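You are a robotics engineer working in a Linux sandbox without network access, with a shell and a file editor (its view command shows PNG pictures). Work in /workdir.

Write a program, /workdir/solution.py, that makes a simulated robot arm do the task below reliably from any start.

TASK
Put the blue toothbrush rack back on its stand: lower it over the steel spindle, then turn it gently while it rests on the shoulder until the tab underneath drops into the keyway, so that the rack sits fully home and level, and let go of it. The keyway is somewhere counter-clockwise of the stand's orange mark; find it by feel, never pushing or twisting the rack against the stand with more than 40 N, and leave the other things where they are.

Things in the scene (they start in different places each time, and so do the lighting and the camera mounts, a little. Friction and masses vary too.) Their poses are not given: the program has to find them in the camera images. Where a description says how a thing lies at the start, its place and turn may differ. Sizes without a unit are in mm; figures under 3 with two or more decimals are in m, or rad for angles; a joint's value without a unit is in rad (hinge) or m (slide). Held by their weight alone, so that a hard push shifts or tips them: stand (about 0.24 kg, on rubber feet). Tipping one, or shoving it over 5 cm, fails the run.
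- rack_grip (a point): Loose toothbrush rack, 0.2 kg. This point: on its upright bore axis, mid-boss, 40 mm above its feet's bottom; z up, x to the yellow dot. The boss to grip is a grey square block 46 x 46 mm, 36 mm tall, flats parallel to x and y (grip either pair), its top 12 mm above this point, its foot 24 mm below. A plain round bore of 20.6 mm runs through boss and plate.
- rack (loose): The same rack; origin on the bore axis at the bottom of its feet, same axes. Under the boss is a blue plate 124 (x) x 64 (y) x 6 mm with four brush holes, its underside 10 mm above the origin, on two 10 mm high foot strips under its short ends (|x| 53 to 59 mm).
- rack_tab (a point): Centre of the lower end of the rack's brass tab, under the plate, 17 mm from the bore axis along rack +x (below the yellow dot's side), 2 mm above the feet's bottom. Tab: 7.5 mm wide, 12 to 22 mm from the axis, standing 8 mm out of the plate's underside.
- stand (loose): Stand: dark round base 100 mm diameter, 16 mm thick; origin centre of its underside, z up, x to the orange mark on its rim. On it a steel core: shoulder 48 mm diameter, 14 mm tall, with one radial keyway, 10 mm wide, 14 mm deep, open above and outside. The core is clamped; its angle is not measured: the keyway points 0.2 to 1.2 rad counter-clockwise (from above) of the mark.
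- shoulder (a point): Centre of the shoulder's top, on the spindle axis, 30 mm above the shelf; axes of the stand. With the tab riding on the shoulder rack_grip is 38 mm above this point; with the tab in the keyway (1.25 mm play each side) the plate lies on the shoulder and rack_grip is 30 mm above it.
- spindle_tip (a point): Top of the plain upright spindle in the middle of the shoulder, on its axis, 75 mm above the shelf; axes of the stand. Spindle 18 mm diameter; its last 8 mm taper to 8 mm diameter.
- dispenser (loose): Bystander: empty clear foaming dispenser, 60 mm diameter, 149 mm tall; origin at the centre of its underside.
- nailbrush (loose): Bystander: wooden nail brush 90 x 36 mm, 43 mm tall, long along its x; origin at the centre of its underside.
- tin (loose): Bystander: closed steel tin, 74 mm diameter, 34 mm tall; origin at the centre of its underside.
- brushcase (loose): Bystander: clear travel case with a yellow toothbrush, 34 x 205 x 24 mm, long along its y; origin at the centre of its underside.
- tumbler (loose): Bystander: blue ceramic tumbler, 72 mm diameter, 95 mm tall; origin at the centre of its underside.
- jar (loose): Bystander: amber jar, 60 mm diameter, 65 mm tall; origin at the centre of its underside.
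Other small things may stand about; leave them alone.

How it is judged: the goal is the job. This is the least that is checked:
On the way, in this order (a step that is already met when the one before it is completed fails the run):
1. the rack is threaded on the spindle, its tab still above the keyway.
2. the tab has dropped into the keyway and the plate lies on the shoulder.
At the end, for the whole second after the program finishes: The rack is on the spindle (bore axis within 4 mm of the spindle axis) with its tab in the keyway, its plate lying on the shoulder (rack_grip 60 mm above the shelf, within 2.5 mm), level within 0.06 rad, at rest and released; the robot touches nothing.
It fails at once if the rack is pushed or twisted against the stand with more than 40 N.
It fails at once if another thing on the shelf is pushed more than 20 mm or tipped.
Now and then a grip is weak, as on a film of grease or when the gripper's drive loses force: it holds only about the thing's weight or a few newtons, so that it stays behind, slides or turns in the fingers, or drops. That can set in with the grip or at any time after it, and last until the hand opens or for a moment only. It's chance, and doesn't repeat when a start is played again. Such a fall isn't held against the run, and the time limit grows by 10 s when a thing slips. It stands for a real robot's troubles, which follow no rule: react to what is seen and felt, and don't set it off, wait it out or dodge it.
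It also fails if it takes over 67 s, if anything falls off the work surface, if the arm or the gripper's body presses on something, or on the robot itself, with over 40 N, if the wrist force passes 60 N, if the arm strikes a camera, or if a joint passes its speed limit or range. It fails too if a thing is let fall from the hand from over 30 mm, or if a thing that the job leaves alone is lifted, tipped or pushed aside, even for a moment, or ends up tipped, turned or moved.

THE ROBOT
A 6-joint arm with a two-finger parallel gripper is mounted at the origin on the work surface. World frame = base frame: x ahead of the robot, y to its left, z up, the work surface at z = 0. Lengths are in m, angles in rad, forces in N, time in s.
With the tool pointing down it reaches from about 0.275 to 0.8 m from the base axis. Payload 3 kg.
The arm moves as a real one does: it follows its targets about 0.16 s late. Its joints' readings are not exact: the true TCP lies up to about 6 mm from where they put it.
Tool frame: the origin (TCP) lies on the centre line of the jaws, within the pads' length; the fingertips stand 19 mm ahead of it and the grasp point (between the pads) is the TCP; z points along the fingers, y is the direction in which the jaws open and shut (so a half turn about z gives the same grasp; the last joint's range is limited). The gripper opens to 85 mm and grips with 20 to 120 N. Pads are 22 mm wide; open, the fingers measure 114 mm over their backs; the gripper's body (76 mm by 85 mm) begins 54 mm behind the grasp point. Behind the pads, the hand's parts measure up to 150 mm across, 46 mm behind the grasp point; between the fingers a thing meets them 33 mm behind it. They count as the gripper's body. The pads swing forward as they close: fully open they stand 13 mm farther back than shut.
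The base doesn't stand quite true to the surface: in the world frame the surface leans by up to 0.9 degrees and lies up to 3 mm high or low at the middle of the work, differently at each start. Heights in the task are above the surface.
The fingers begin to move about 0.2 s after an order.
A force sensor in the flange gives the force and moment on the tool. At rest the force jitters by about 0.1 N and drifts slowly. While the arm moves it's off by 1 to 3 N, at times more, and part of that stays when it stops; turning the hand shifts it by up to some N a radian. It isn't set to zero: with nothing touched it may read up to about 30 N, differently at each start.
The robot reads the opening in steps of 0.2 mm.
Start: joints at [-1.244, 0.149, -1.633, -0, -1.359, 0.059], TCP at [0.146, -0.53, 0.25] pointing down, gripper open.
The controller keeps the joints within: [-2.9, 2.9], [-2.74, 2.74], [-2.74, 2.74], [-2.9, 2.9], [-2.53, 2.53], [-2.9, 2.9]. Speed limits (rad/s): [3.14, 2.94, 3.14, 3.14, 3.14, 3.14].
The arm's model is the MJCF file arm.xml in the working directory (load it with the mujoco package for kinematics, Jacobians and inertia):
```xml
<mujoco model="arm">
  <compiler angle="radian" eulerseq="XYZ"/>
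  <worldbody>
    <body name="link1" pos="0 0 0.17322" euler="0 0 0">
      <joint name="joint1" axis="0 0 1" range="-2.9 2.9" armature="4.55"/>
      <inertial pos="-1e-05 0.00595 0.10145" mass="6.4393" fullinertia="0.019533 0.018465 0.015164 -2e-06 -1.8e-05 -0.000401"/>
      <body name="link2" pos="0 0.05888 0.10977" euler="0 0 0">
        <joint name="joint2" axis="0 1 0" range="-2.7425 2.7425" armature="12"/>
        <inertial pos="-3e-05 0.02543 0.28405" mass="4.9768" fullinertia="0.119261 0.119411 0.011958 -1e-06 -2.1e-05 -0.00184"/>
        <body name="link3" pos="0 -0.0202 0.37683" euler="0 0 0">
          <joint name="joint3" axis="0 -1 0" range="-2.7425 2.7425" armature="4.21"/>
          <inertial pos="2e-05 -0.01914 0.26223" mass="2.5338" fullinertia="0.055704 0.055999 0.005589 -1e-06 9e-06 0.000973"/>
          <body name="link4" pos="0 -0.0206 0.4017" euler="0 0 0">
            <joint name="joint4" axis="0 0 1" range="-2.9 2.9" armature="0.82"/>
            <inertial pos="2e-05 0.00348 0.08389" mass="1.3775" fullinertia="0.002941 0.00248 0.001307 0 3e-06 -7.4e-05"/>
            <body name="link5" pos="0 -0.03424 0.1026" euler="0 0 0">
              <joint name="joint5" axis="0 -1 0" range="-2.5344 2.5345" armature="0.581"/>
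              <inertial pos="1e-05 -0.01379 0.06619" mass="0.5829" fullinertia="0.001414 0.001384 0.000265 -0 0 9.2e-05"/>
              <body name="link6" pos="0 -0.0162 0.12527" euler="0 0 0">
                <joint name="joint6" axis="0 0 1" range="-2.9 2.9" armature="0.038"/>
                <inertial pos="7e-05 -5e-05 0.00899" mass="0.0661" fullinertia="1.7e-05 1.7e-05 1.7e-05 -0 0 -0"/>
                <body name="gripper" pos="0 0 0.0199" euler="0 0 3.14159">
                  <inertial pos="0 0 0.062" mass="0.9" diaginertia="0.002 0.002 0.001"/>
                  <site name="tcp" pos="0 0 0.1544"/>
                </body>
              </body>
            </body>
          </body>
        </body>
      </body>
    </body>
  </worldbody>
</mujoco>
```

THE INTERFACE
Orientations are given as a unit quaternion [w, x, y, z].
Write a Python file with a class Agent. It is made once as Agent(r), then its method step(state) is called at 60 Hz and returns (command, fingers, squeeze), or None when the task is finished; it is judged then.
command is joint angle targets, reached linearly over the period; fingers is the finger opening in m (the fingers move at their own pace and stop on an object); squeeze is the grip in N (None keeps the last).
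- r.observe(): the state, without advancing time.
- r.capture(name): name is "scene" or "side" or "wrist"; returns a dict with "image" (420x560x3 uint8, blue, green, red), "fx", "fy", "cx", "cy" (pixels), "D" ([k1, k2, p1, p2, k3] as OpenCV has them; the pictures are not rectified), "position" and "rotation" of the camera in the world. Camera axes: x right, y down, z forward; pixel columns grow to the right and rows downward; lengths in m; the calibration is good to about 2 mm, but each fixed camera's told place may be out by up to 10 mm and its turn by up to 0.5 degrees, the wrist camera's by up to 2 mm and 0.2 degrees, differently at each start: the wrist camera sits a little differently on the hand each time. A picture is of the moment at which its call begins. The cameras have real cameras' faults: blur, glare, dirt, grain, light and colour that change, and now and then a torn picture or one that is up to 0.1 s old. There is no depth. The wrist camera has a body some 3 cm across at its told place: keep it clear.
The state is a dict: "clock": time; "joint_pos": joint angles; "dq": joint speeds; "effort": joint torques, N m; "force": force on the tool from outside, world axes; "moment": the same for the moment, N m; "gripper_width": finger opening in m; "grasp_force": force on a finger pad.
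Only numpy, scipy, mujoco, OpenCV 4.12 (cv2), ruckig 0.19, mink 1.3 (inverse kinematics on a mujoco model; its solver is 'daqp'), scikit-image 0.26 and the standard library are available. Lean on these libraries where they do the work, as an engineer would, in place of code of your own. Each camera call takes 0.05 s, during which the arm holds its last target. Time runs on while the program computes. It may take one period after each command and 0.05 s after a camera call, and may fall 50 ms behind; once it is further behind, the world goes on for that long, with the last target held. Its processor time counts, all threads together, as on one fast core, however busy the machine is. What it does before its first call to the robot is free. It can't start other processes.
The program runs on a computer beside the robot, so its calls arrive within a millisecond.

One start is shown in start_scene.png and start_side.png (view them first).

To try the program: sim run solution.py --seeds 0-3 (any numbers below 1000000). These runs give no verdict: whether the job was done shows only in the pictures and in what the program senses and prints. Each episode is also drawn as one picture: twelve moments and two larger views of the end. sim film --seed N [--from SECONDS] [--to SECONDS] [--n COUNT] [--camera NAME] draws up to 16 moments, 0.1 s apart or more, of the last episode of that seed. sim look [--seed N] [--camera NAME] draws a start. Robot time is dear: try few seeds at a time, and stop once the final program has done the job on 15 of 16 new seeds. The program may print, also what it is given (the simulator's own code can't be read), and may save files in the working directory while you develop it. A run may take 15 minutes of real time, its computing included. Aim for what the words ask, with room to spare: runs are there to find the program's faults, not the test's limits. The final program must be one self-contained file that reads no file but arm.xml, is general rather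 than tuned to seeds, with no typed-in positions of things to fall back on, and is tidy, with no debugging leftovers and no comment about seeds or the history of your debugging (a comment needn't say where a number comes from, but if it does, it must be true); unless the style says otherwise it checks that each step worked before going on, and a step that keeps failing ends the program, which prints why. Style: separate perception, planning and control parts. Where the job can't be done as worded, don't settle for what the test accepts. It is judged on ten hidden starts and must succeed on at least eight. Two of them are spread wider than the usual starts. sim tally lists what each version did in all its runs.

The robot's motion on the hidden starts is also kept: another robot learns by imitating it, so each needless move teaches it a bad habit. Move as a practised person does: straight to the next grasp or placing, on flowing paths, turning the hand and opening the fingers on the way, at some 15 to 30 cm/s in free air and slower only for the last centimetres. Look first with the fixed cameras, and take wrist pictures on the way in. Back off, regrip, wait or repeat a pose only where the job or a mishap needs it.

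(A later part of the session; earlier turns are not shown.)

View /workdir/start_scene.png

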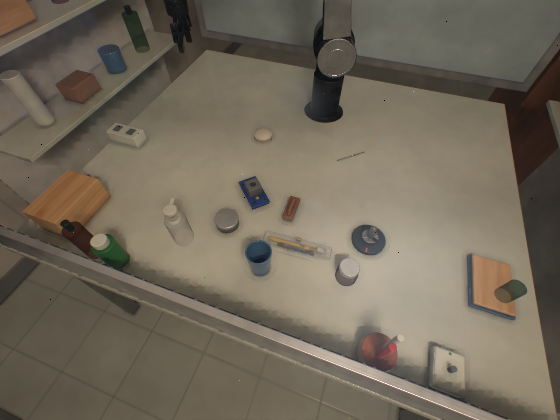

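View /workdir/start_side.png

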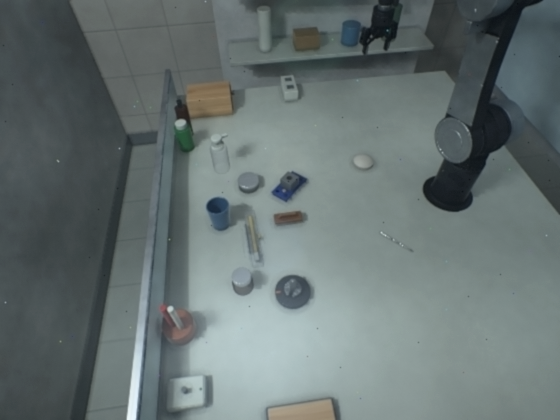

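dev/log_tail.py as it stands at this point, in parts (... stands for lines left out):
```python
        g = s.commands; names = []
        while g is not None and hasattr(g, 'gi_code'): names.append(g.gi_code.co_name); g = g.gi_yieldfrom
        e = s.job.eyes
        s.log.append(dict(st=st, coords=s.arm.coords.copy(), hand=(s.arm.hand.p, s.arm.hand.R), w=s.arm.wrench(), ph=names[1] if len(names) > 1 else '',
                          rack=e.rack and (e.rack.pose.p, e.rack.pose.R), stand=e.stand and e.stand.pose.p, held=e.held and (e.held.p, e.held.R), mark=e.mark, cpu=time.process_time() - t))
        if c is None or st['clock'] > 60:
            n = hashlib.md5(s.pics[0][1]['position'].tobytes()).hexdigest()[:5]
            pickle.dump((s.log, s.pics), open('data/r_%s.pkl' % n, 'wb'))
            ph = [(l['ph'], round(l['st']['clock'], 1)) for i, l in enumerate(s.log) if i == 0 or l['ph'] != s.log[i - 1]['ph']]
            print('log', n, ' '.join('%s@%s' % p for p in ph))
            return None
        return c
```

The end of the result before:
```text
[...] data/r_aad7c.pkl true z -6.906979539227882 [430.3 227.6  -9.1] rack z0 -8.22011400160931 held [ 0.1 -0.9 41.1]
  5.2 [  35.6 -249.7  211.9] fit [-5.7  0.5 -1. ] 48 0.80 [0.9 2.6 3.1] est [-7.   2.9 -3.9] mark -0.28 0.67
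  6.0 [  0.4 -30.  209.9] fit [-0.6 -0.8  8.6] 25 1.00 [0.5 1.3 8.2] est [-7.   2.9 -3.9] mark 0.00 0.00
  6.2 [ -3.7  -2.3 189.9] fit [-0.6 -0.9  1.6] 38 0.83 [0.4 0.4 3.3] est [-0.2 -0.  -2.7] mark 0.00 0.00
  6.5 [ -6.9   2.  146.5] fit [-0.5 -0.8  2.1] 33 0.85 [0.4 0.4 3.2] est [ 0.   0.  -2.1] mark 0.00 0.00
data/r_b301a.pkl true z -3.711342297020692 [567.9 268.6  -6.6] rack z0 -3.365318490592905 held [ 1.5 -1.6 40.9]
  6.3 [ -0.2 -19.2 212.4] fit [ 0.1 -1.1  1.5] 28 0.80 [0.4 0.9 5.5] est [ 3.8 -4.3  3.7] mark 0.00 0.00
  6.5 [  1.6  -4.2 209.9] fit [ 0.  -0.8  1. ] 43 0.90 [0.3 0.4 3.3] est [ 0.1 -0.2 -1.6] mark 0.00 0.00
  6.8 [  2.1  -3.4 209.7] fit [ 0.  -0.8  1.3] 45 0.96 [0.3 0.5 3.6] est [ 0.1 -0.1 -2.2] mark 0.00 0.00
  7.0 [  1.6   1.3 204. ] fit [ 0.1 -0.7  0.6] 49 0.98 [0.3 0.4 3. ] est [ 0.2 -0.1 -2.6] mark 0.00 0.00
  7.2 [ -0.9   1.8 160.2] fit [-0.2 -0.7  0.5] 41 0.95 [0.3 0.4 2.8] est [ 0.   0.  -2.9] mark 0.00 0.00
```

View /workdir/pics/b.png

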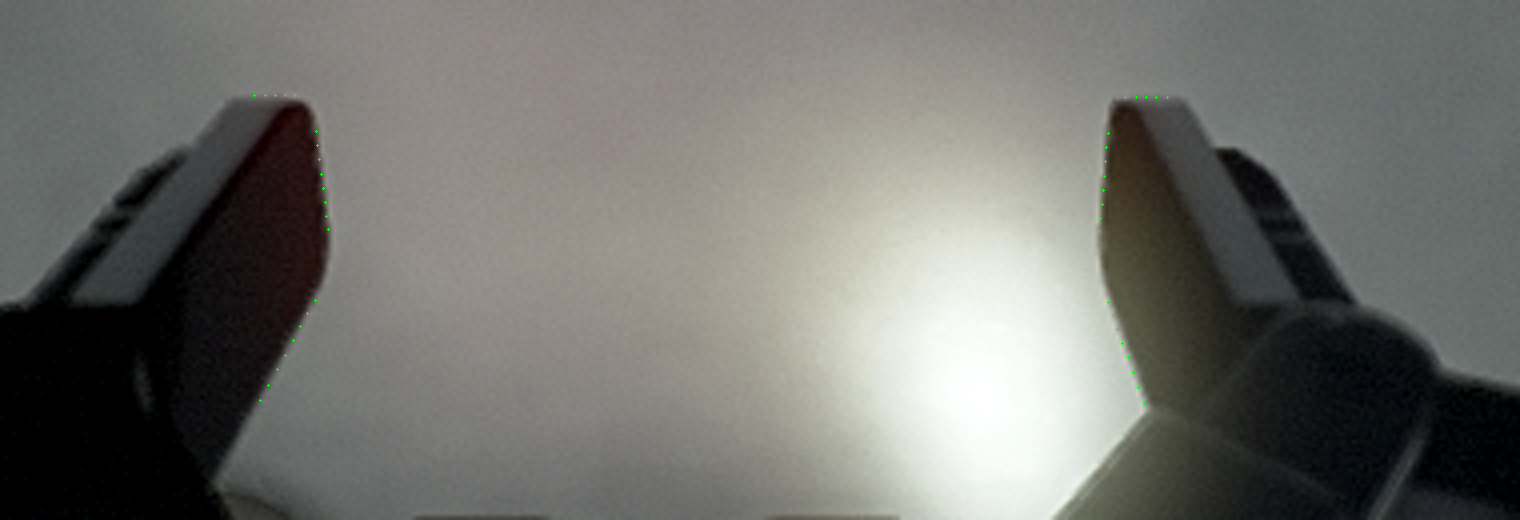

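```bash
cd /workdir; python - <<'E'
s=open('solution.py').read()
head=s[:s.index("class Estimate:")]
plan=s[s.index("# ======================================================================================\n# Planning"):s.index("class Touch:")]
perc='''class Estimate:
    """Kalman estimate of the pose of a thing that stands still."""

    def __init__(self, pose, spread):
        self.pose = pose
        self.covariance = np.diag(np.square(spread))
        self.sightings = 0
        self.eye = None

    def move_eye(self, eye):
        """The arm's readings err differently from place to place, so old pictures lose weight."""
        moved = 0.0 if self.eye is None else np.linalg.norm(eye - self.eye)
        self.covariance += np.eye(6) * (0.025 * moved) ** 2
        self.eye = eye

    def sure(self):
        return np.diag(self.covariance)[:2].max() < 0.002 ** 2

    def update(self, fit):
        error = fit.pose.minus(self.pose)
        total = self.covariance + fit.covariance + np.diag([0.0003 ** 2] * 3 + [0.003 ** 2] * 3)
        if error @ np.linalg.solve(total, error) > 30:
            self.covariance *= 4
            return False
        gain = self.covariance @ np.linalg.inv(total)
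        self.pose = self.pose.moved(gain @ error)
        self.covariance = self.covariance - gain @ self.covariance
        self.sightings += 1
        return True


class Perception:
    """What is known of the rack, lying or held, and of the stand."""

    WIDE = search_grid((shift(0.02 * X), 17), (shift(0.02 * Y), 17), (turn(0.12 * Z), 5))
    WIDE_ROUND = search_grid((shift(0.02 * X), 25), (shift(0.02 * Y), 25))
    NARROW = search_grid((shift(0.004 * X), 9), (shift(0.004 * Y), 9), (shift(0.006 * Z), 5))
    TILTS = search_grid((shift(0.012 * Z), 7), (turn(0.15 * X), 7), (turn(0.15 * Y), 7))

    # Sigmas of position and turn.
    UPRIGHT = (0.015, 0.015, 0.008, 0.015, 0.015, 0.15)
    LEANING = (0.02, 0.02, 0.02, 0.2, 0.2, 0.2)
    ROUND = (0.015, 0.015, 0.008, 0.005, 0.005, 0.001)

    def __init__(self):
        self.told_mount = self.mount = None  # the wrist camera in the tool frame
        self.rack = self.stand = None
        self.rack_spread = self.UPRIGHT
        self.lookalikes = []                 # places of other blue things
        self.dot = 0.0                       # evidence for the side that the dot is taken to be on
        self.mark_sum = np.zeros(2)
        self.held = None                     # the rack in the tool frame
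        self.held_doubt = None               # a different pose in the hand, seen once so far

    @property
    def mark(self):
        return np.arctan2(self.mark_sum[1], self.mark_sum[0])

    # ---- the wrist camera ----

    def calibrate(self, view, hand, opening):
        """Correct the wrist camera's told place by where it sees the open finger pads."""
        self.told_mount = self.mount = hand.inverse() @ view.pose
        fit = fit_model(view, lambda eye: pad_edges(opening), hand, [0.002] * 3 + [1e-4] * 3, [self.NARROW])
        if fit and fit.share > 0.7:
            self.mount = fit.pose.inverse() @ view.pose

    def wrist_view(self, shot, opening):
        """A wrist picture, and the hand's pose at the moment it shows."""
        view = View(shot)
        hand = view.pose @ self.told_mount.inverse()
        view.pose, view.screens = hand @ self.mount, [(hand, hand_boxes(opening))]
        return view, hand

    # ---- the fixed cameras ----

    def survey(self, views):
        """Find rack and stand in pictures from the fixed cameras."""
        tops = [top_view(view) for view in views]
        return self._survey_rack(views, tops) and self._survey_stand(views, tops)

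    def _survey_rack(self, views, tops):
        spread = (0.015, 0.015, 0.001, 0.005, 0.005, 0.15)
        candidates, best = rack_candidates(tops), 0.7
        for score, guess in candidates:
            if score < 0.5 * candidates[0][0]:
                break
            fits = [(view, fit_model(view, rack_edges, guess, spread, [self.WIDE])) for view in views]
            fits = [(view, fit) for view, fit in fits if fit]
            score += sum(fit.share for _, fit in fits) / len(views)
            if fits and score > best:
                pose = guess.moved(np.mean([fit.pose.minus(guess) for _, fit in fits], 0))
                best, self.rack, self.dot = score, Estimate(pose, self.UPRIGHT), 0.0
                self._note_dot(sum(dot_evidence(view, fit.pose) for view, fit in fits))
        if self.rack is None:
            return False
        self.lookalikes = [pose.p for _, pose in candidates if np.linalg.norm(pose.p - self.rack.pose.p) > 0.09]
        return True

    def _survey_stand(self, views, tops):
        spread = (0.015, 0.015, 0.001, 0.001, 0.001, 0.001)
        best = 0.5
        for score, guess in stand_candidates(tops, self.rack.pose):
            fits = [(view, fit_model(view, stand_edges, guess, spread, [self.WIDE_ROUND])) for view in views]
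            fits = [(view, fit) for view, fit in fits if fit]
            marks = [find_mark(view, fit.pose) for view, fit in fits]
            mark = sum(clarity * rot_z(angle)[:2, 0] for angle, clarity in marks)
            score += min(2 * np.linalg.norm(mark), 0.4)
            if score > best and np.any(mark):
                best, self.mark_sum = score, 0.1 * mark
                self.stand = Estimate(Pose(np.mean([fit.pose.p for _, fit in fits], 0), np.eye(3)), self.ROUND)
        return self.stand is not None

    # ---- the rack where it lies ----

    def _note_dot(self, evidence):
        self.dot += evidence
        if self.dot < 0:
            self.rack.pose = self.rack.pose @ Pose.level(0, 0, 0, np.pi)
            self.dot = -self.dot

    def see_rack(self, view):
        self.rack.move_eye(view.pose.p)
        if self.rack.sure():
            fit = fit_model(view, rack_edges, self.rack.pose, self.rack_spread, [self.NARROW])
        elif self.rack_spread is self.UPRIGHT:
            fit = fit_model(view, rack_edges, self.rack.pose, self.UPRIGHT, [self.WIDE, self.NARROW])
        else:
            fit = self._fit_leaning(view, self.rack.pose)
        if fit and fit.matched >= 40 and fit.share > 0.6 and self.rack.update(fit):
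            self._note_dot(dot_evidence(view, fit.pose))

    def _fit_leaning(self, view, guess):
        """Fit a rack that may have come to lean on something."""
        flat = Pose.level(*guess.p, guess.yaw)
        leans = [flat.moved(shift(0.02 * Z) + turn(0.35 * axis)) for axis in (*flat.R.T[:2], *-flat.R.T[:2])]
        best = None
        for start in [guess, *leans]:
            fit = fit_model(view, rack_edges, start, self.LEANING, [self.WIDE, self.TILTS, self.NARROW])
            fit = fit and fit_model(view, rack_edges, fit.pose, self.LEANING, [self.NARROW / 2])
            if fit is None and start is guess:
                break
            if fit and fit.matched >= 40 and fit.share > (best.share if best else 0.68):
                best = fit
                if best.share > 0.82:
                    break
        return best

    def expect_rack(self, pose):
        """Start afresh from a guess at a rack that has been let go or lost."""
        self.rack, self.rack_spread = Estimate(pose, self.LEANING), self.LEANING
        self.held = self.held_doubt = None
        self.dot = min(self.dot, 0.05)

    def search_rack(self, views):
        """Look for a fallen rack all over the surface."""
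        for score, pose in rack_candidates([top_view(view) for view in views]):
            known = any(np.linalg.norm(pose.p - place) < 0.03 for place in self.lookalikes)
            if score > (0.35 if known else 0.08):
                self.expect_rack(pose)
                self.dot = 0.0
                return True
        return False

    # ---- the rack in the hand, and the stand ----

    def take_hold(self, hand):
        self.held, self.held_doubt = hand.inverse() @ self.rack.pose, None

    def see_held(self, view, hand):
        """Follow the rack in the fingers. A jump is believed at the second picture that shows one."""
        guess = hand @ (self.held_doubt or self.held)
        fit = fit_model(view, rack_edges, guess, [0.004] * 3 + [0.03] * 3)
        if fit is None or fit.share < 0.75:
            across, jaws, along = hand.R.T
            slides = search_grid((shift(0.008 * across), 13), (shift(0.016 * along), 17), (turn(0.2 * jaws), 7))
            slid = fit_model(view, rack_edges, guess, self.LEANING, [slides, slides / 3])
            if slid and (fit is None or slid.share > fit.share + 0.08):
                fit = slid
        if fit is None or fit.matched < 30 or fit.share < 0.6:
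            return
        seen = hand.inverse() @ fit.pose
        change = seen.minus(self.held)
        if np.linalg.norm(change[:3]) < 0.002 and np.linalg.norm(change[3:]) < 0.04:
            self.held, self.held_doubt = self.held.moved(0.5 * change), None
        elif self.held_doubt:
            self.held, self.held_doubt = seen, None
        else:
            self.held_doubt = seen

    def doubt_stand(self):
        self.stand = Estimate(self.stand.pose, self.ROUND)

    def see_stand(self, view, rack):
        """Refine the stand's place and the direction of its mark; `rack` may hide part of it."""
        screens = [(rack, RACK_BOXES)]
        self.stand.move_eye(view.pose.p)
        searches, needed = ([], 18) if self.stand.sure() else ([self.WIDE_ROUND, self.NARROW], 28)
        spread = (0.015, 0.015, 0.015, 0.005, 0.005, 0.001)
        fit = fit_model(view, stand_edges, self.stand.pose, spread, searches, screens)
        if fit and fit.matched >= needed and fit.share > 0.6 and self.stand.update(fit):
            angle, clarity = find_mark(view, fit.pose, screens)
            self.mark_sum += clarity * rot_z(angle)[:2, 0]


'''
plan=plan.replace('''            hides_stand = quarters % 2 == 0  # the plate's long end is then under the camera
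            options.append((0.5 * abs(pick - hand_yaw) + abs(place - pick) + 1.5 * hides_stand, pick))
''','''            cost = 0.5 * abs(pick - hand_yaw) + abs(place - pick)
            if not on_spindle(rack, stand):
                hides_stand = quarters % 2 == 0  # the plate's long end is then under the camera
                jaw_slope = abs(rack.R[2, 1 - quarters % 2])
                cost += 1.5 * hides_stand + 15 * max(jaw_slope - 0.05, 0)
            options.append((cost, pick))
''').replace('''def grasp_coords(rack, near_yaw):
    """The hand on the pair of the boss's flats that is nearest to a yaw."""
    rack = levelled(rack, 0.04)
    quarters = np.round(wrap(near_yaw - rack.yaw) / (np.pi / 2))
    return hand_coords(rack @ Pose(Z * GRIP_HEIGHT, rot_z(quarters * np.pi / 2) @ DOWN), near_yaw)
''','''def grasp_coords(rack, near_yaw):
    """The hand on the pair of the boss's flats that is nearest to a yaw."""
    quarters = np.round(wrap(near_yaw - rack.yaw) / (np.pi / 2))
    grasp = rack @ Pose(Z * GRIP_HEIGHT, rot_z(quarters * np.pi / 2) @ DOWN)
    return hand_coords(levelled(grasp, 0.05), near_yaw)


def safe_height(coords, grasp):
    """How high the open hand has to be to move from where it is to over a grasp."""
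    away, turning = np.linalg.norm(grasp[:2] - coords[:2]), abs(grasp[3] - coords[3])
    if away < 0.007 and turning < 0.12:
        return grasp[2]
    if away < 0.03 and turning < 0.5:
        return grasp[2] + OVER_BOSS
    return CRUISE + FINGERTIP
''').replace("CLEARANCE = 0.016        # over the tallest bystander\n","CRUISE = TALLEST_BYSTANDER + 0.016  # height of the lowest part of whatever is moved across\nOVER_BOSS = 0.045        # over the grasp, the fingertips clear the boss\n").replace('''    mouth = Pose(Z * PLATE[0, 2], np.eye(3))
    return hand_coords(rack_goal @ mouth @ levelled(held @ mouth, 0.04).inverse(), near_yaw)''','''    return hand_coords(rack_goal @ MOUTH @ levelled(held @ MOUTH, 0.035).inverse(), near_yaw)''').replace("SWEEP = (-0.02,","MOUTH = Pose.level(0, 0, PLATE[0, 2], 0)  # of the bore, in the rack's frame\nSWEEP = (-0.02,").replace("0.28, 0.22, 1.7","0.28, 0.22, 1.5")
tail='''class Touch:
    """Force-guided motion of the held rack on the spindle: it yields sideways and turns about the bore."""

    LIGHT_PRESS, FIRM_PRESS = 6.0, 12.0  # N
    PRESS_GAIN = 0.0008                  # m/s per N
    YIELD_GAIN = 0.002                   # m/s per N
    LEVER = 0.19                         # from the sensor down to the bore

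    def __init__(self, arm, eyes):
        self.arm, self.eyes = arm, eyes

    @property
    def load(self):
        return self.arm.wrench()[0, 2]

    @property
    def twist(self):
        return self.arm.wrench()[1, 2]

    @property
    def rack(self):
        return self.arm.hand @ self.eyes.held

    @property
    def height(self):
        return self.rack.p[2]

    @property
    def lead(self):
        """How far the command is below the arm."""
        return self.arm.hand.p[2] - self.arm.coords[2]

    def side_force(self):
        """Taken from the moment, which drifts far less than the force does."""
        force, moment = self.arm.wrench()
        moment = moment - np.cross(TAB_OFFSET * self.rack.R[:, 0], Z * max(force[2], 0.0))
        return np.array([-moment[1], moment[0]]) / self.LEVER

    def step(self, sink, turn_rate=0.0, side_slack=0.6):
        coords = self.arm.coords.copy()
        side = self.side_force()
        size = np.linalg.norm(side)
        # Sticking joints follow late, so the command is not let run far ahead of them.
        if size > side_slack and (coords[:2] - self.arm.hand.p[:2]) @ side < 0.0015 * size:
            coords[:2] += side / size * min(self.YIELD_GAIN * (size - side_slack), 0.008) * PERIOD
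        coords[2] -= sink * PERIOD
        coords[3] += turn_rate * PERIOD
        bore = hand_pose(coords).R @ (self.eyes.held @ MOUTH).p
        coords[:3] -= np.cross(Z * turn_rate * PERIOD, bore)
        return self.arm.put(coords)

    def halt(self):
        """Take back the way that the command is ahead of the arm."""
        return self.step(-max(self.lead - 0.0002, 0.0) / PERIOD)

    def press(self, turn_rate=0.0, side_slack=3.0):
        """Keep the load between a light and a firm press."""
        load, sink = self.load, 0.0
        if load < self.LIGHT_PRESS:
            sink = self.PRESS_GAIN * (self.LIGHT_PRESS + 1.0 - load) + 5.0 * max(-self.lead, 0.0)
        elif load > self.FIRM_PRESS and -self.lead < 0.0003 * (load - self.FIRM_PRESS):
            sink = -min(self.PRESS_GAIN * (load - self.FIRM_PRESS), 0.02)
        return self.step(sink, turn_rate, side_slack)


# ======================================================================================
# The job
# ======================================================================================

SQUEEZE = 30.0           # N
CONTACT = 4.0            # N
KEYED_TWIST = 0.15       # N m, far more than the tab's friction on the shoulder gives
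BLEND = 0.5              # s by which one leg of a path overlaps the next
HOVER = TIP_HEIGHT + 0.012
THREAD_SPEED, DROP_SPEED, LANDING_SPEED = 0.03, 0.015, 0.006
SWEEP_SPEED = 0.35       # rad/s: stopping takes about half of the tab's play
MAX_GRIPS, MAX_THREADINGS = 5, 3


class Job:
    """The steps of the task, written as generators of commands."""

    def __init__(self, robot, arm):
        self.robot, self.arm, self.eyes = robot, arm, Perception()
        self.touch = Touch(arm, self.eyes)
        self.last_look = -1.0
        self.grip = None    # the rack in the tool frame when it was gripped
        self.ride = None    # the rack's height when its tab was felt on the shoulder

    def run(self):
        self.survey()
        for _ in range(MAX_GRIPS):
            try:
                yield from self.pick()
                if not on_spindle(self.eyes.rack.pose, self.eyes.stand.pose):
                    yield from self.lift()
                    yield from self.put_on_spindle()
                yield from self.find_keyway()
                yield from self.let_go()
                print(f"The rack is home after {self.arm.clock:.1f} s")
                return
            except Setback as setback:
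                print(f"At {self.arm.clock:.1f} s {setback}")
                yield from self.recover()
        raise Failure(f"the rack was not home after {MAX_GRIPS} grips")

    # ---- looking ----

    def fixed_views(self):
        return [View(self.robot.capture(name)) for name in ("scene", "side")]

    def survey(self):
        self.eyes.calibrate(View(self.robot.capture("wrist")), self.arm.hand, self.arm.width)
        if not any(self.eyes.survey(self.fixed_views()) for _ in range(5)):
            raise Failure("the fixed cameras do not show both the rack and the stand with its mark")

    def wrist_view(self):
        self.last_look = self.arm.clock
        return self.eyes.wrist_view(self.robot.capture("wrist"), self.arm.width)

    def look_at_rack(self):
        self.eyes.see_rack(self.wrist_view()[0])

    def look_at_held(self):
        self.eyes.see_held(*self.wrist_view())

    def look_at_both(self):
        view, hand = self.wrist_view()
        self.eyes.see_held(view, hand)
        self.eyes.see_stand(view, hand @ self.eyes.held)

    def look_due(self, interval):
        return self.arm.clock - self.last_look > (0.1 if self.eyes.held_doubt else interval)

    def check_held(self):
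        if self.eyes.held and self.arm.width < BOSS_WIDTH - 0.006:
            raise Setback("the rack slipped out of the fingers")

    def slip(self):
        """How far the rack has slid out of the fingers since it was gripped; negative if pushed in."""
        return self.eyes.held.p[2] - self.grip.p[2]

    # ---- free motion ----

    def glide(self, look=None, interval=0.25):
        """One step along the profiles. The three periods of a picture are bridged evenly."""
        self.check_held()
        if look and self.look_due(interval):
            yield self.arm.glide(2.5)
            look()
            yield self.arm.glide(2.5)
        else:
            yield self.arm.glide()

    def wait(self, seconds, until=lambda: False):
        end = self.arm.clock + seconds
        while self.arm.clock < end and not until():
            yield self.arm.glide()

    def pick(self):
        yield from self.approach()
        arm = self.arm
        arm.opening, arm.squeeze = 0.0, SQUEEZE
        yield from self.wait(0.25)
        arm.tare()
        yield from self.wait(0.5, until=lambda: arm.state["grasp_force"] > 0.5 * SQUEEZE)
        if abs(arm.width - BOSS_WIDTH) > 0.005:
            raise Setback("the fingers did not close on the boss")
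        self.eyes.take_hold(arm.hand)
        self.grip = self.eyes.held

    def approach(self):
        """Bring the open fingers round the boss, refining the rack's pose on the way in."""
        arm, eyes = self.arm, self.eyes
        planned_for, yaw, descending, deadline = None, None, False, arm.clock + 9.0
        while True:
            rack = eyes.rack.pose
            if planned_for is None or np.linalg.norm(rack.minus(planned_for)[3:]) > 0.25:
                yaw, planned_for = choose_grasp_yaw(rack, eyes.stand.pose, eyes.mark, arm.coords[3]), rack
            goal = grasp_coords(rack, yaw)
            z, safe = arm.coords[2], safe_height(arm.coords, goal)
            away = np.linalg.norm(goal[:2] - arm.coords[:2])

            too_low = z < (safe - 0.045 if safe > CRUISE else safe - 0.008)
            if not too_low or descending:
                arm.aim_across(goal)
                descending = arm.across.remaining < (2 * BLEND if descending else BLEND)
            if not descending:
                arm.aim_height(safe, CLIMB_SPEED if z < safe else 0.06)
            elif eyes.rack.sightings >= 2 and (arm.across.remaining < 0.35 or safe == goal[2]):
                arm.aim_height(goal[2])
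                if arm.height.remaining < 0.02 and arm.across.remaining < 0.1:
                    return
            else:
                arm.aim_height(goal[2] + OVER_BOSS + 0.015)

            if arm.clock > deadline:
                raise Setback("the wrist camera did not show the rack on its feet")
            watching = away < 0.15 and (z > goal[2] + 0.03 or eyes.rack.sightings < 2)
            yield from self.glide(self.look_at_rack if watching else None)

    def lift(self):
        """Rise towards the cruising height and make sure that the rack comes along."""
        arm = self.arm
        start, self.last_look = arm.coords[2], arm.clock + 0.15
        arm.aim_height(CRUISE + self.eyes.held.p[2])
        while arm.height.remaining > BLEND:
            yield from self.glide(self.look_at_held, 0.2)
            if self.slip() > 0.005:
                yield from self.put_back(start)
                raise Setback("the rack slid in the fingers as it was lifted")

    def put_back(self, picked_at):
        """Lower a sliding rack to where it stood."""
        arm = self.arm
        while True:
            arm.aim_height(picked_at + self.slip() + 0.002, 0.12)
            if arm.height.remaining < 0.02 or self.touch.load > 2 * CONTACT:
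                break
            yield from self.glide(self.look_at_held, 0.2)
        if self.touch.load > 2 * CONTACT:
            yield self.touch.halt()

    def put_on_spindle(self):
        for _ in range(MAX_THREADINGS):
            yield from self.carry()
            if (yield from self.thread()):
                return
            print(f"At {self.arm.clock:.1f} s the bore missed the spindle")
            self.eyes.doubt_stand()
            self.arm.aim_height(CRUISE + self.eyes.held.p[2])
            while self.arm.height.remaining > BLEND:
                yield from self.glide(self.look_at_both)
        raise Failure("the rack does not go over the spindle")

    def carry(self):
        """Cross over the bystanders and come down just above the spindle, looking on the way."""
        arm, eyes = self.arm, self.eyes
        yaw = placing_yaw(eyes.stand.pose, eyes.mark, wrap(arm.hand.yaw - self.touch.rack.yaw))
        yaw = arm.coords[3] if yaw is None else yaw
        seen_near = peeking = descending = False
        deadline = arm.clock + 9.0
        while True:
            rack_goal = Pose(eyes.stand.pose.p + Z * HOVER, rot_z(eyes.mark + SWEEP[0]))
            goal = holding_coords(rack_goal, eyes.held, yaw)
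            away = np.linalg.norm(goal[:2] - arm.hand.p[:2])
            if peeking and not seen_near:  # the rack hides the stand, so draw it aside
                goal[:2] -= 0.06 * rot_z(yaw)[:2, 0]
            arm.aim_across(goal)
            peeking = peeking or (not seen_near and away < 0.002 and arm.across.remaining < 0.05)
            descending = descending or (seen_near and arm.across.remaining < BLEND)
            lined_up = arm.across.remaining < 0.3
            if not descending:
                arm.aim_height(CRUISE + eyes.held.p[2])
            elif arm.coords[2] > goal[2] + 0.002:
                arm.aim_height(goal[2], end_velocity=-THREAD_SPEED if lined_up else 0.0)
            elif lined_up:
                return
            else:
                arm.aim_height(goal[2])

            if arm.clock > deadline:
                raise Failure("the wrist camera does not show the stand")
            sightings = eyes.stand.sightings
            yield from self.glide(self.look_at_both, 0.17 if away < 0.16 else 0.4)
            seen_near = seen_near or (eyes.stand.sightings > sightings and away < 0.13)

    # ---- on the stand ----

    def watch_grip(self):
        """A weak grip lets the hand sink while the rack stays, which feels like free travel."""
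        self.check_held()
        if self.look_due(0.4):
            self.look_at_held()
        resting = self.touch.height - self.eyes.stand.pose.p[2] < RIDE_HEIGHT + 0.008
        if resting and self.slip() < -0.003:
            raise Setback("the rack slid in the fingers on the stand")

    def thread(self):
        """Lower the rack until its tab rests on the shoulder. False if it sticks higher up."""
        arm, touch, floor = self.arm, self.touch, self.eyes.stand.pose.p[2]
        stuck_for = 0.0
        while stuck_for < 1.5 and self.slip() > -0.008:
            over = touch.height - floor
            if over > TIP_HEIGHT + 0.006 and stuck_for == 0.0 and touch.load < 3 * CONTACT:
                arm.tare()
            if touch.load > CONTACT:
                yield touch.halt()
                if over < RIDE_HEIGHT + 0.008:
                    return True
                stuck_for += 2 * PERIOD
                yield touch.press(side_slack=0.6)
                continue
            if over < HOME_HEIGHT - 0.006:
                raise Setback("the rack did not meet the shoulder")
            to_go = over - touch.lead - RIDE_HEIGHT - 0.002
            if not TIP_HEIGHT - 0.01 < over < TIP_HEIGHT + 0.015 and not 0.0 < to_go < 0.008:
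                self.watch_grip()
            self.check_held()
            yield touch.step(np.clip(4.0 * to_go, LANDING_SPEED, THREAD_SPEED / (1 + 5 * (stuck_for > 0))))
        return False

    def find_keyway(self):
        """Turn the rack on the shoulder until the tab drops in, and press it home."""
        touch = self.touch
        passes = [(1.0, SWEEP[1]), (-0.6, SWEEP[0] - 0.2), (0.6, SWEEP[1])]
        for speed, end in passes:
            keyed = yield from self.sweep(speed * SWEEP_SPEED, self.eyes.mark + end)
            if keyed is None:
                continue
            yield from self.seat()
            self.look_at_held()
            self.look_at_held() if self.eyes.held_doubt else None
            if self.ride is None:
                home = keyed and touch.height - self.eyes.stand.pose.p[2] < RIDE_HEIGHT - 0.001
            else:
                home = self.ride - touch.height > RIDE_HEIGHT - HOME_HEIGHT - 0.0018
            if home:
                return
            raise Setback("the rack stopped short of home")
        raise Failure("no keyway was felt")

    def sweep(self, speed, end):
        """Turn while the tab is felt on the shoulder and sink where it is not.

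        Returns None at the end of the range, else whether the tab was felt against the keyway's wall.
        """
        touch = self.touch
        level, start_yaw, rate, light_since = touch.height, touch.rack.yaw, 0.0, self.arm.clock
        deadline = self.arm.clock + 12.0
        while touch.height > level - 0.0012:
            if wrap(end - touch.rack.yaw) * speed < 0:
                return None
            if touch.twist * np.sign(speed) < -KEYED_TWIST:
                return True
            if self.arm.clock > deadline:
                raise Setback("the rack would not turn on the shoulder")
            felt = np.clip((touch.load - 3.0) / 2.0, 0.0, 1.0)
            rate = min(felt, rate + 5.0 * PERIOD)
            if felt > 0.5:
                light_since = self.arm.clock
                if abs(wrap(touch.rack.yaw - start_yaw)) < 0.2:
                    level = min(level, touch.height + 0.0005)
            if self.arm.clock - light_since > 0.15:
                self.watch_grip()
            self.check_held()
            yield touch.press(rate * speed)
        if self.ride is None or abs(level - self.ride) < 0.003:
            self.ride = level
        return False

    def seat(self):
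        """Sink, giving way to any twist, until the rack bears on the shoulder."""
        touch = self.touch
        bottom = touch.height if self.ride is None else self.ride - (RIDE_HEIGHT - HOME_HEIGHT)
        borne, deadline = 0, self.arm.clock + 4.0
        while borne < 6 and self.arm.clock < deadline:
            excess = touch.twist - np.clip(touch.twist, -0.05, 0.05)
            give = np.clip(1.5 * excess, -0.15, 0.15)
            to_go = touch.height - touch.lead - bottom
            if touch.load < CONTACT:
                if not -0.002 < to_go < 0.003:
                    self.watch_grip()
                yield touch.step(np.clip(6.0 * to_go, LANDING_SPEED, DROP_SPEED), give)
            else:
                yield touch.halt() if borne == 0 else touch.press(give)
                stuck_high = touch.height > bottom + 0.0018 and touch.load < Touch.LIGHT_PRESS
                borne = 1 if abs(excess) > 0.03 or stuck_high else borne + 1

    def release(self):
        """Open the fingers, noting where the rack should be."""
        arm, eyes = self.arm, self.eyes
        still_held = eyes.held and arm.width > BOSS_WIDTH - 0.006
        eyes.expect_rack(self.touch.rack if still_held else eyes.rack.pose)
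        arm.opening = APPROACH_OPENING
        yield from self.wait(1.0, until=lambda: arm.width > BOSS_WIDTH + 0.006)

    def let_go(self):
        """Release, withdraw and check in the pictures on the way up that the rack stayed home."""
        arm, eyes = self.arm, self.eyes
        home = self.touch.rack
        yield from self.release()
        arm.aim_height(arm.coords[2] + OVER_BOSS + 0.015)
        self.last_look, deadline = arm.clock, arm.clock + 2.5
        while arm.height.remaining > 0 or (eyes.rack.sightings < 2 and arm.clock < deadline):
            yield from self.glide(self.look_at_rack, 0.2)
        rack = eyes.rack.pose
        if eyes.rack.sightings == 0 or np.linalg.norm(rack.p - home.p) > 0.0035 or rack.tilt > 0.06:
            raise Setback("the rack did not stay home when let go")

    def recover(self):
        """Stop, open the hand and find the rack again."""
        arm, eyes = self.arm, self.eyes
        last_held = self.touch.rack if eyes.held else None
        arm.brake()
        yield from self.release()
        yield from self.wait(0.4, until=lambda: arm.width > APPROACH_OPENING - 0.003)
        eyes.doubt_stand()
        guesses = [eyes.rack.pose]
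        if last_held and np.linalg.norm(last_held.p[:2] - eyes.stand.pose.p[:2]) < 0.03:
            guesses.append(Pose(eyes.stand.pose.p + Z * RIDE_HEIGHT, rot_z(last_held.yaw)))
        for guess in guesses:
            eyes.expect_rack(guess)
            self.look_at_rack()
            if eyes.rack.sightings:
                return
            yield arm.glide()
        arm.aim_height(max(arm.coords[2], CRUISE + FINGERTIP))
        yield from self.wait(1.5, until=lambda: arm.height.remaining == 0)
        for _ in range(3):
            if eyes.search_rack(self.fixed_views()):
                return
            yield from self.wait(0.3)
        raise Failure("the fallen rack is not to be seen")


'''+s[s.index("class Agent:"):]
plan=plan.replace('''    def tare(self):''','''    @property
    def width(self):
        return self.state["gripper_width"]

    def tare(self):''')
open('solution.py','w').write(head+perc+plan+tail)
t=open('dev/log_tail.py').read()
t=t.replace("s.pics[0][1]['position']","s.pics[1][1]['position']").replace("ph=names[1] if len(names) > 1 else ''","ph=([n for n in names if n not in ('glide','wait')] or [''])[-1]")
t=t.replace("            print('log', n,","""            W = np.array([l['w'] for l in s.log if l['ph'] in ('thread', 'sweep', 'seat')] or np.zeros((1, 2, 3)))
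            hk = [l['held'] for l in s.log if l['ph'] == 'thread']
            print('  k', hk and round(np.arctan2(hk[0][1][1, 0], hk[0][1][0, 0]), 2), 'maxF %.1f Mxy %.2f Mz %.2f' % (W[:, 0, 2].max(), np.abs(W[:, 1, :2]).max(), np.abs(W[:, 1, 2]).max()),
                  'ride', s.job.ride and round((s.job.ride - e.stand.pose.p[2]) * 1e3, 1), 'drop', s.job.ride and round((s.job.ride - e.rack.pose.p[2]) * 1e3, 1),
                  'rack-stand', ((e.rack.pose.p - e.stand.pose.p) * 1e3).round(1), 'tilt %.3f key %.2f' % (e.rack.pose.tilt, wrap(e.rack.pose.yaw - e.mark)))
            print('log', n,""")
open('dev/log_tail.py','w').write(t)
E
sed -i '/^arm=Arm/,$d' dev/off.py; OMP_NUM_THREADS=1 python dev/off.py | awk 'NR%2'; mkdir -p data/old; mv data/r_* data/old; bash dev/go.sh 0-5
```

```text
True [ 0.492 -0.162  0.   ] 2.23 dot 0.134 [ 0.436  0.227 -0.   ] mark -0.34 0.055 [0.586 0.28  0.091] [0.828 0.361 0.354] 0.26
True [0.493 0.258 0.   ] -0.47 dot 0.179 [ 0.545 -0.194 -0.   ] mark -0.45 0.036 [0.321 0.144 0.11 ] [0.818 0.32  0.305] 0.22
True [ 0.558 -0.187  0.   ] -0.77 dot 0.128 [ 0.572  0.264 -0.   ] mark -0.10 0.044 [0.534 0.243 0.098] [0.612 0.512 0.347] 0.17
True [0.447 0.191 0.   ] -1.61 dot 0.153 [ 0.482 -0.047  0.   ] mark 0.24 0.045 [0.495 0.194 0.091] [0.782 0.315 0.297] 0.17
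True [ 0.522 -0.278  0.   ] -1.44 dot 0.056 [ 0.585  0.242 -0.   ] mark -0.45 0.064 [0.458 0.314 0.108] [0.851 0.351 0.328] 0.17
True [0.581 0.074 0.   ] 1.92 dot 0.161 [ 0.609 -0.086  0.   ] mark -0.18 0.038 [0.345 0.176 0.104] [0.752 0.266 0.201] 0.23
True [0.563 0.267 0.   ] -2.46 dot 0.083 [ 0.477 -0.254  0.   ] mark -0.36 0.037 [0.498 0.259 0.187] [0.688 0.308 0.287] 0.20
True [ 0.467 -0.06   0.   ] 0.66 dot 0.099 [ 0.551  0.161 -0.   ] mark 0.32 0.057 [0.44  0.248 0.106] [0.878 0.342 0.336] 0.21
seed 0: ran (16.78 s)
  peaks (forces smoothed over 0.04 s; joint_speed as a share of its limit): {'wrist_N': 16.08, 'joint_speed': 0.65}
  printed:
    The rack is home after 15.5 s
      k 0.0 maxF 10.8 Mxy 0.54 Mz 0.08 ride 29.4 drop 8.2 rack-stand [-0.7 -0.5 21.2] tilt 0.016 key 1.12
    log 6dbec approach@0.0 pick@4.3 lift@4.7 carry@5.4 thread@7.5 sweep@9.9 seat@13.6 release@14.4 let_go@14.7 run@15.5
seed 1: ran (14.27 s)
  peaks (forces smoothed over 0.04 s; joint_speed as a share of its limit): {'wrist_N': 13.11, 'joint_speed': 0.34}
  printed:
    The rack is home after 13.0 s
      k -1.57 maxF 10.0 Mxy 0.36 Mz 0.03 ride 26.7 drop 7.1 rack-stand [ 0.1  0.  19.6] tilt 0.018 key 0.15
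    log b301a approach@0.0 pick@3.1 lift@3.5 carry@4.2 thread@7.4 sweep@10.2 seat@11.2 release@11.9 let_go@12.2 run@13.0
seed 2: ran (16.43 s)
  peaks (forces smoothed over 0.04 s; joint_speed as a share of its limit): {'wrist_N': 13.7, 'joint_speed': 0.32}
  printed:
    The rack is home after 15.1 s
      k -1.57 maxF 13.9 Mxy 0.57 Mz 0.08 ride 28.1 drop 8.0 rack-stand [-0.1  0.  20. ] tilt 0.009 key 0.81
    log 6806f approach@0.0 pick@4.4 lift@4.7 carry@5.5 thread@8.0 sweep@10.7 seat@13.2 release@14.1 let_go@14.4 run@15.1
seed 3: ran (8.38 s)
  peaks (forces smoothed over 0.04 s; joint_speed as a share of its limit): {'wrist_N': 14.67, 'joint_speed': 0.67}
  printed:
    Traceback (most recent call last):
      File "/workdir/dev/logged.py", line 1303, in step
        try: c = super().step(st)
                 ~~~~~~~~~~~~^^^^
      File "/workdir/dev/logged.py", line 1284, in step
        return next(self.commands, None)
      File "/workdir/dev/logged.py", line 955, in run
        yield from self.put_on_spindle()
      File "/workdir/dev/logged.py", line 1084, in put_on_spindle
        yield from self.carry()
      File "/workdir/dev/logged.py", line 1123, in carry
        yield from self.glide(self.look_at_both, 0.17 if away < 0.16 else 0.4)
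      File "/workdir/dev/logged.py", line 1009, in glide
        yield self.arm.glide(2.5)
              ~~~~~~~~~~~~~~^^^^^
      File "/workdir/dev/logged.py", line 840, in glide
        self.coords[ACROSS] = self.across.advance(periods * PERIOD)
                              ~~~~~~~~~~~~~~~~~~~^^^^^^^^^^^^^^^^^^
      File "/workdir/dev/logged.py", line 775, in advance
        self.ruckig.calculate(self.input, self.path)
        ~~~~~~~~~~~~~~~~~~~~~^^^^^^^^^^^^^^^^^^^^^^^
    ruckig.RuckigError: 
    [ruckig] error in step 2 in dof: 1 for t sync: 0.000000 input: 
    inp.synchronization = Synchronization.Phase
    inp.current_position = [0.4283807493619842, 0.2245306672691528, -1.940455493462477, -0.001340842507556324, 0.04000778525800843]
    inp.current_velocity = [5.421010862427522e-20, 4.49549318953773e-13, -1.766092739495351e-19, 0, -1.135341242635724e-18]
    inp.current_acceleration = [0, -3.51242096566817e-11, 2.775557561562891e-17, 0, -6.938893903907228e-18]
    inp.target_position = [0.4283807493619842, 0.2245306672691496, -1.940455493462477, -0.001340842507556324, 0.04000778525800842]
    inp.target_velocity = [0, 0, 0, 0, 0]
    inp.target_acceleration = [0, 0, 0, 0, 0]
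    inp.max_velocity = [0.1579315822640438, 0.2312090295026896, 1.5, 0.8, 0.8]
    inp.max_acceleration = [0.7, 0.7, 4, 2, 2]
    inp.max_jerk = [4.199999999999999, 4.199999999999999, 24, 12, 12]
    inp.max_position = [inf, inf, inf, inf, inf]
    inp.min_position = [-inf, -inf, -inf, -inf, -inf]
    
    Traceback (most recent call last):
      File "/workdir/dev/logged.py", line 1303, in step
        try: c = super().step(st)
                 ~~~~~~~~~~~~^^^^
      File "/workdir/dev/logged.py", line 1284, in step
        return next(self.commands, None)
      File "/workdir/dev/logged.py", line 955, in run
        yield from self.put_on_spindle()
      File "/workdir/dev/logged.py", line 1084, in put_on_spindle
        yield from self.carry()
      File "/workdir/dev/logged.py", line 1123, in carry
        yield from self.glide(self.look_at_both, 0.17 if away < 0.16 else 0.4)
      File "/workdir/dev/logged.py", line 1009, in glide
        yield self.arm.glide(2.5)
              ~~~~~~~~~~~~~~^^^^^
      File "/workdir/dev/logged.py", line 840, in glide
        self.coords[ACROSS] = self.across.advance(periods * PERIOD)
                              ~~~~~~~~~~~~~~~~~~~^^^^^^^^^^^^^^^^^^
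      File "/workdir/dev/logged.py", line 775, in advance
        self.ruckig.calculate(self.input, self.path)
        ~~~~~~~~~~~~~~~~~~~~~^^^^^^^^^^^^^^^^^^^^^^^
    ruckig.RuckigError: 
    [ruckig] error in step 2 in dof: 1 for t sync: 0.000000 input: 
    inp.synchronization = Synchronization.Phase
    inp.current_position = [0.4283807493619842, 0.2245306672691528, -1.940455493462477, -0.001340842507556324, 0.04000778525800843]
    inp.current_velocity = [5.421010862427522e-20, 4.49549318953773e-13, -1.766092739495351e-19, 0, -1.135341242635724e-18]
    inp.current_acceleration = [0, -3.51242096566817e-11, 2.775557561562891e-17, 0, -6.938893903907228e-18]
    inp.target_position = [0.4283807493619842, 0.2245306672691496, -1.940455493462477, -0.001340842507556324, 0.04000778525800842]
    inp.target_velocity = [0, 0, 0, 0, 0]
    inp.target_acceleration = [0, 0, 0, 0, 0]
    inp.max_velocity = [0.1579315822640438, 0.2312090295026896, 1.5, 0.8, 0.8]
    inp.max_acceleration = [0.7, 0.7, 4, 2, 2]
    inp.max_jerk = [4.199999999999999, 4.199999999999999, 24, 12, 12]
    inp.max_position = [inf, inf, inf, inf, inf]
    inp.min_position = [-inf, -inf, -inf, -inf, -inf]
    
    
      k [] maxF 0.0 Mxy 0.00 Mz 0.00 ride None drop None rack-stand [  55.7 -388.5   -1.8] tilt 0.003 key 2.59
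    log aad7c approach@0.0 pick@3.0 lift@3.4 carry@4.2 run@7.0
seed 4: ran (17.43 s)
  peaks (forces smoothed over 0.04 s; joint_speed as a share of its limit): {'wrist_N': 13.46, 'joint_speed': 0.42}
  printed:
    The rack is home after 16.1 s
      k -1.57 maxF 10.9 Mxy 0.39 Mz 0.06 ride 28.0 drop 7.8 rack-stand [-0.2 -0.  20.2] tilt 0.012 key 0.70
    log b9829 approach@0.0 pick@4.6 lift@5.0 carry@5.7 thread@9.4 sweep@12.1 seat@14.4 release@15.1 let_go@15.4 run@16.1
seed 5: ran (23.62 s)
  peaks (forces smoothed over 0.04 s; joint_speed as a share of its limit): {'wrist_N': 17.8, 'joint_speed': 0.17}
  printed:
    At 12.5 s the rack stopped short of home
    At 17.3 s the rack did not stay home when let go
    The rack is home after 22.3 s
      k 1.57 maxF 18.5 Mxy 1.83 Mz 0.32 ride None drop None rack-stand [ 0.4 -0.4 20.6] tilt 0.017 key 1.10
    log 0190b approach@0.0 pick@2.9 lift@3.2 carry@4.0 thread@7.0 sweep@9.5 seat@11.9 release@12.5 recover@12.8 approach@12.9 pick@14.0 sweep@14.4 seat@15.1 release@16.2 let_go@16.6 approach@17.3 pick@18.4 sweep@18.8 seat@19.9 release@21.2 let_go@21.6 run@22.3
seed 0 drawn, picture: /workdir/pics/film_22_0.png
seed 1 drawn, picture: /workdir/pics/film_22_1.png
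seed 2 drawn, picture: /workdir/pics/film_22_2.png
seed 3 drawn, picture: /workdir/pics/film_22_3.png
seed 4 drawn, picture: /workdir/pics/film_22_4.png
seed 5 drawn, picture: /workdir/pics/film_22_5.png
6 run
```

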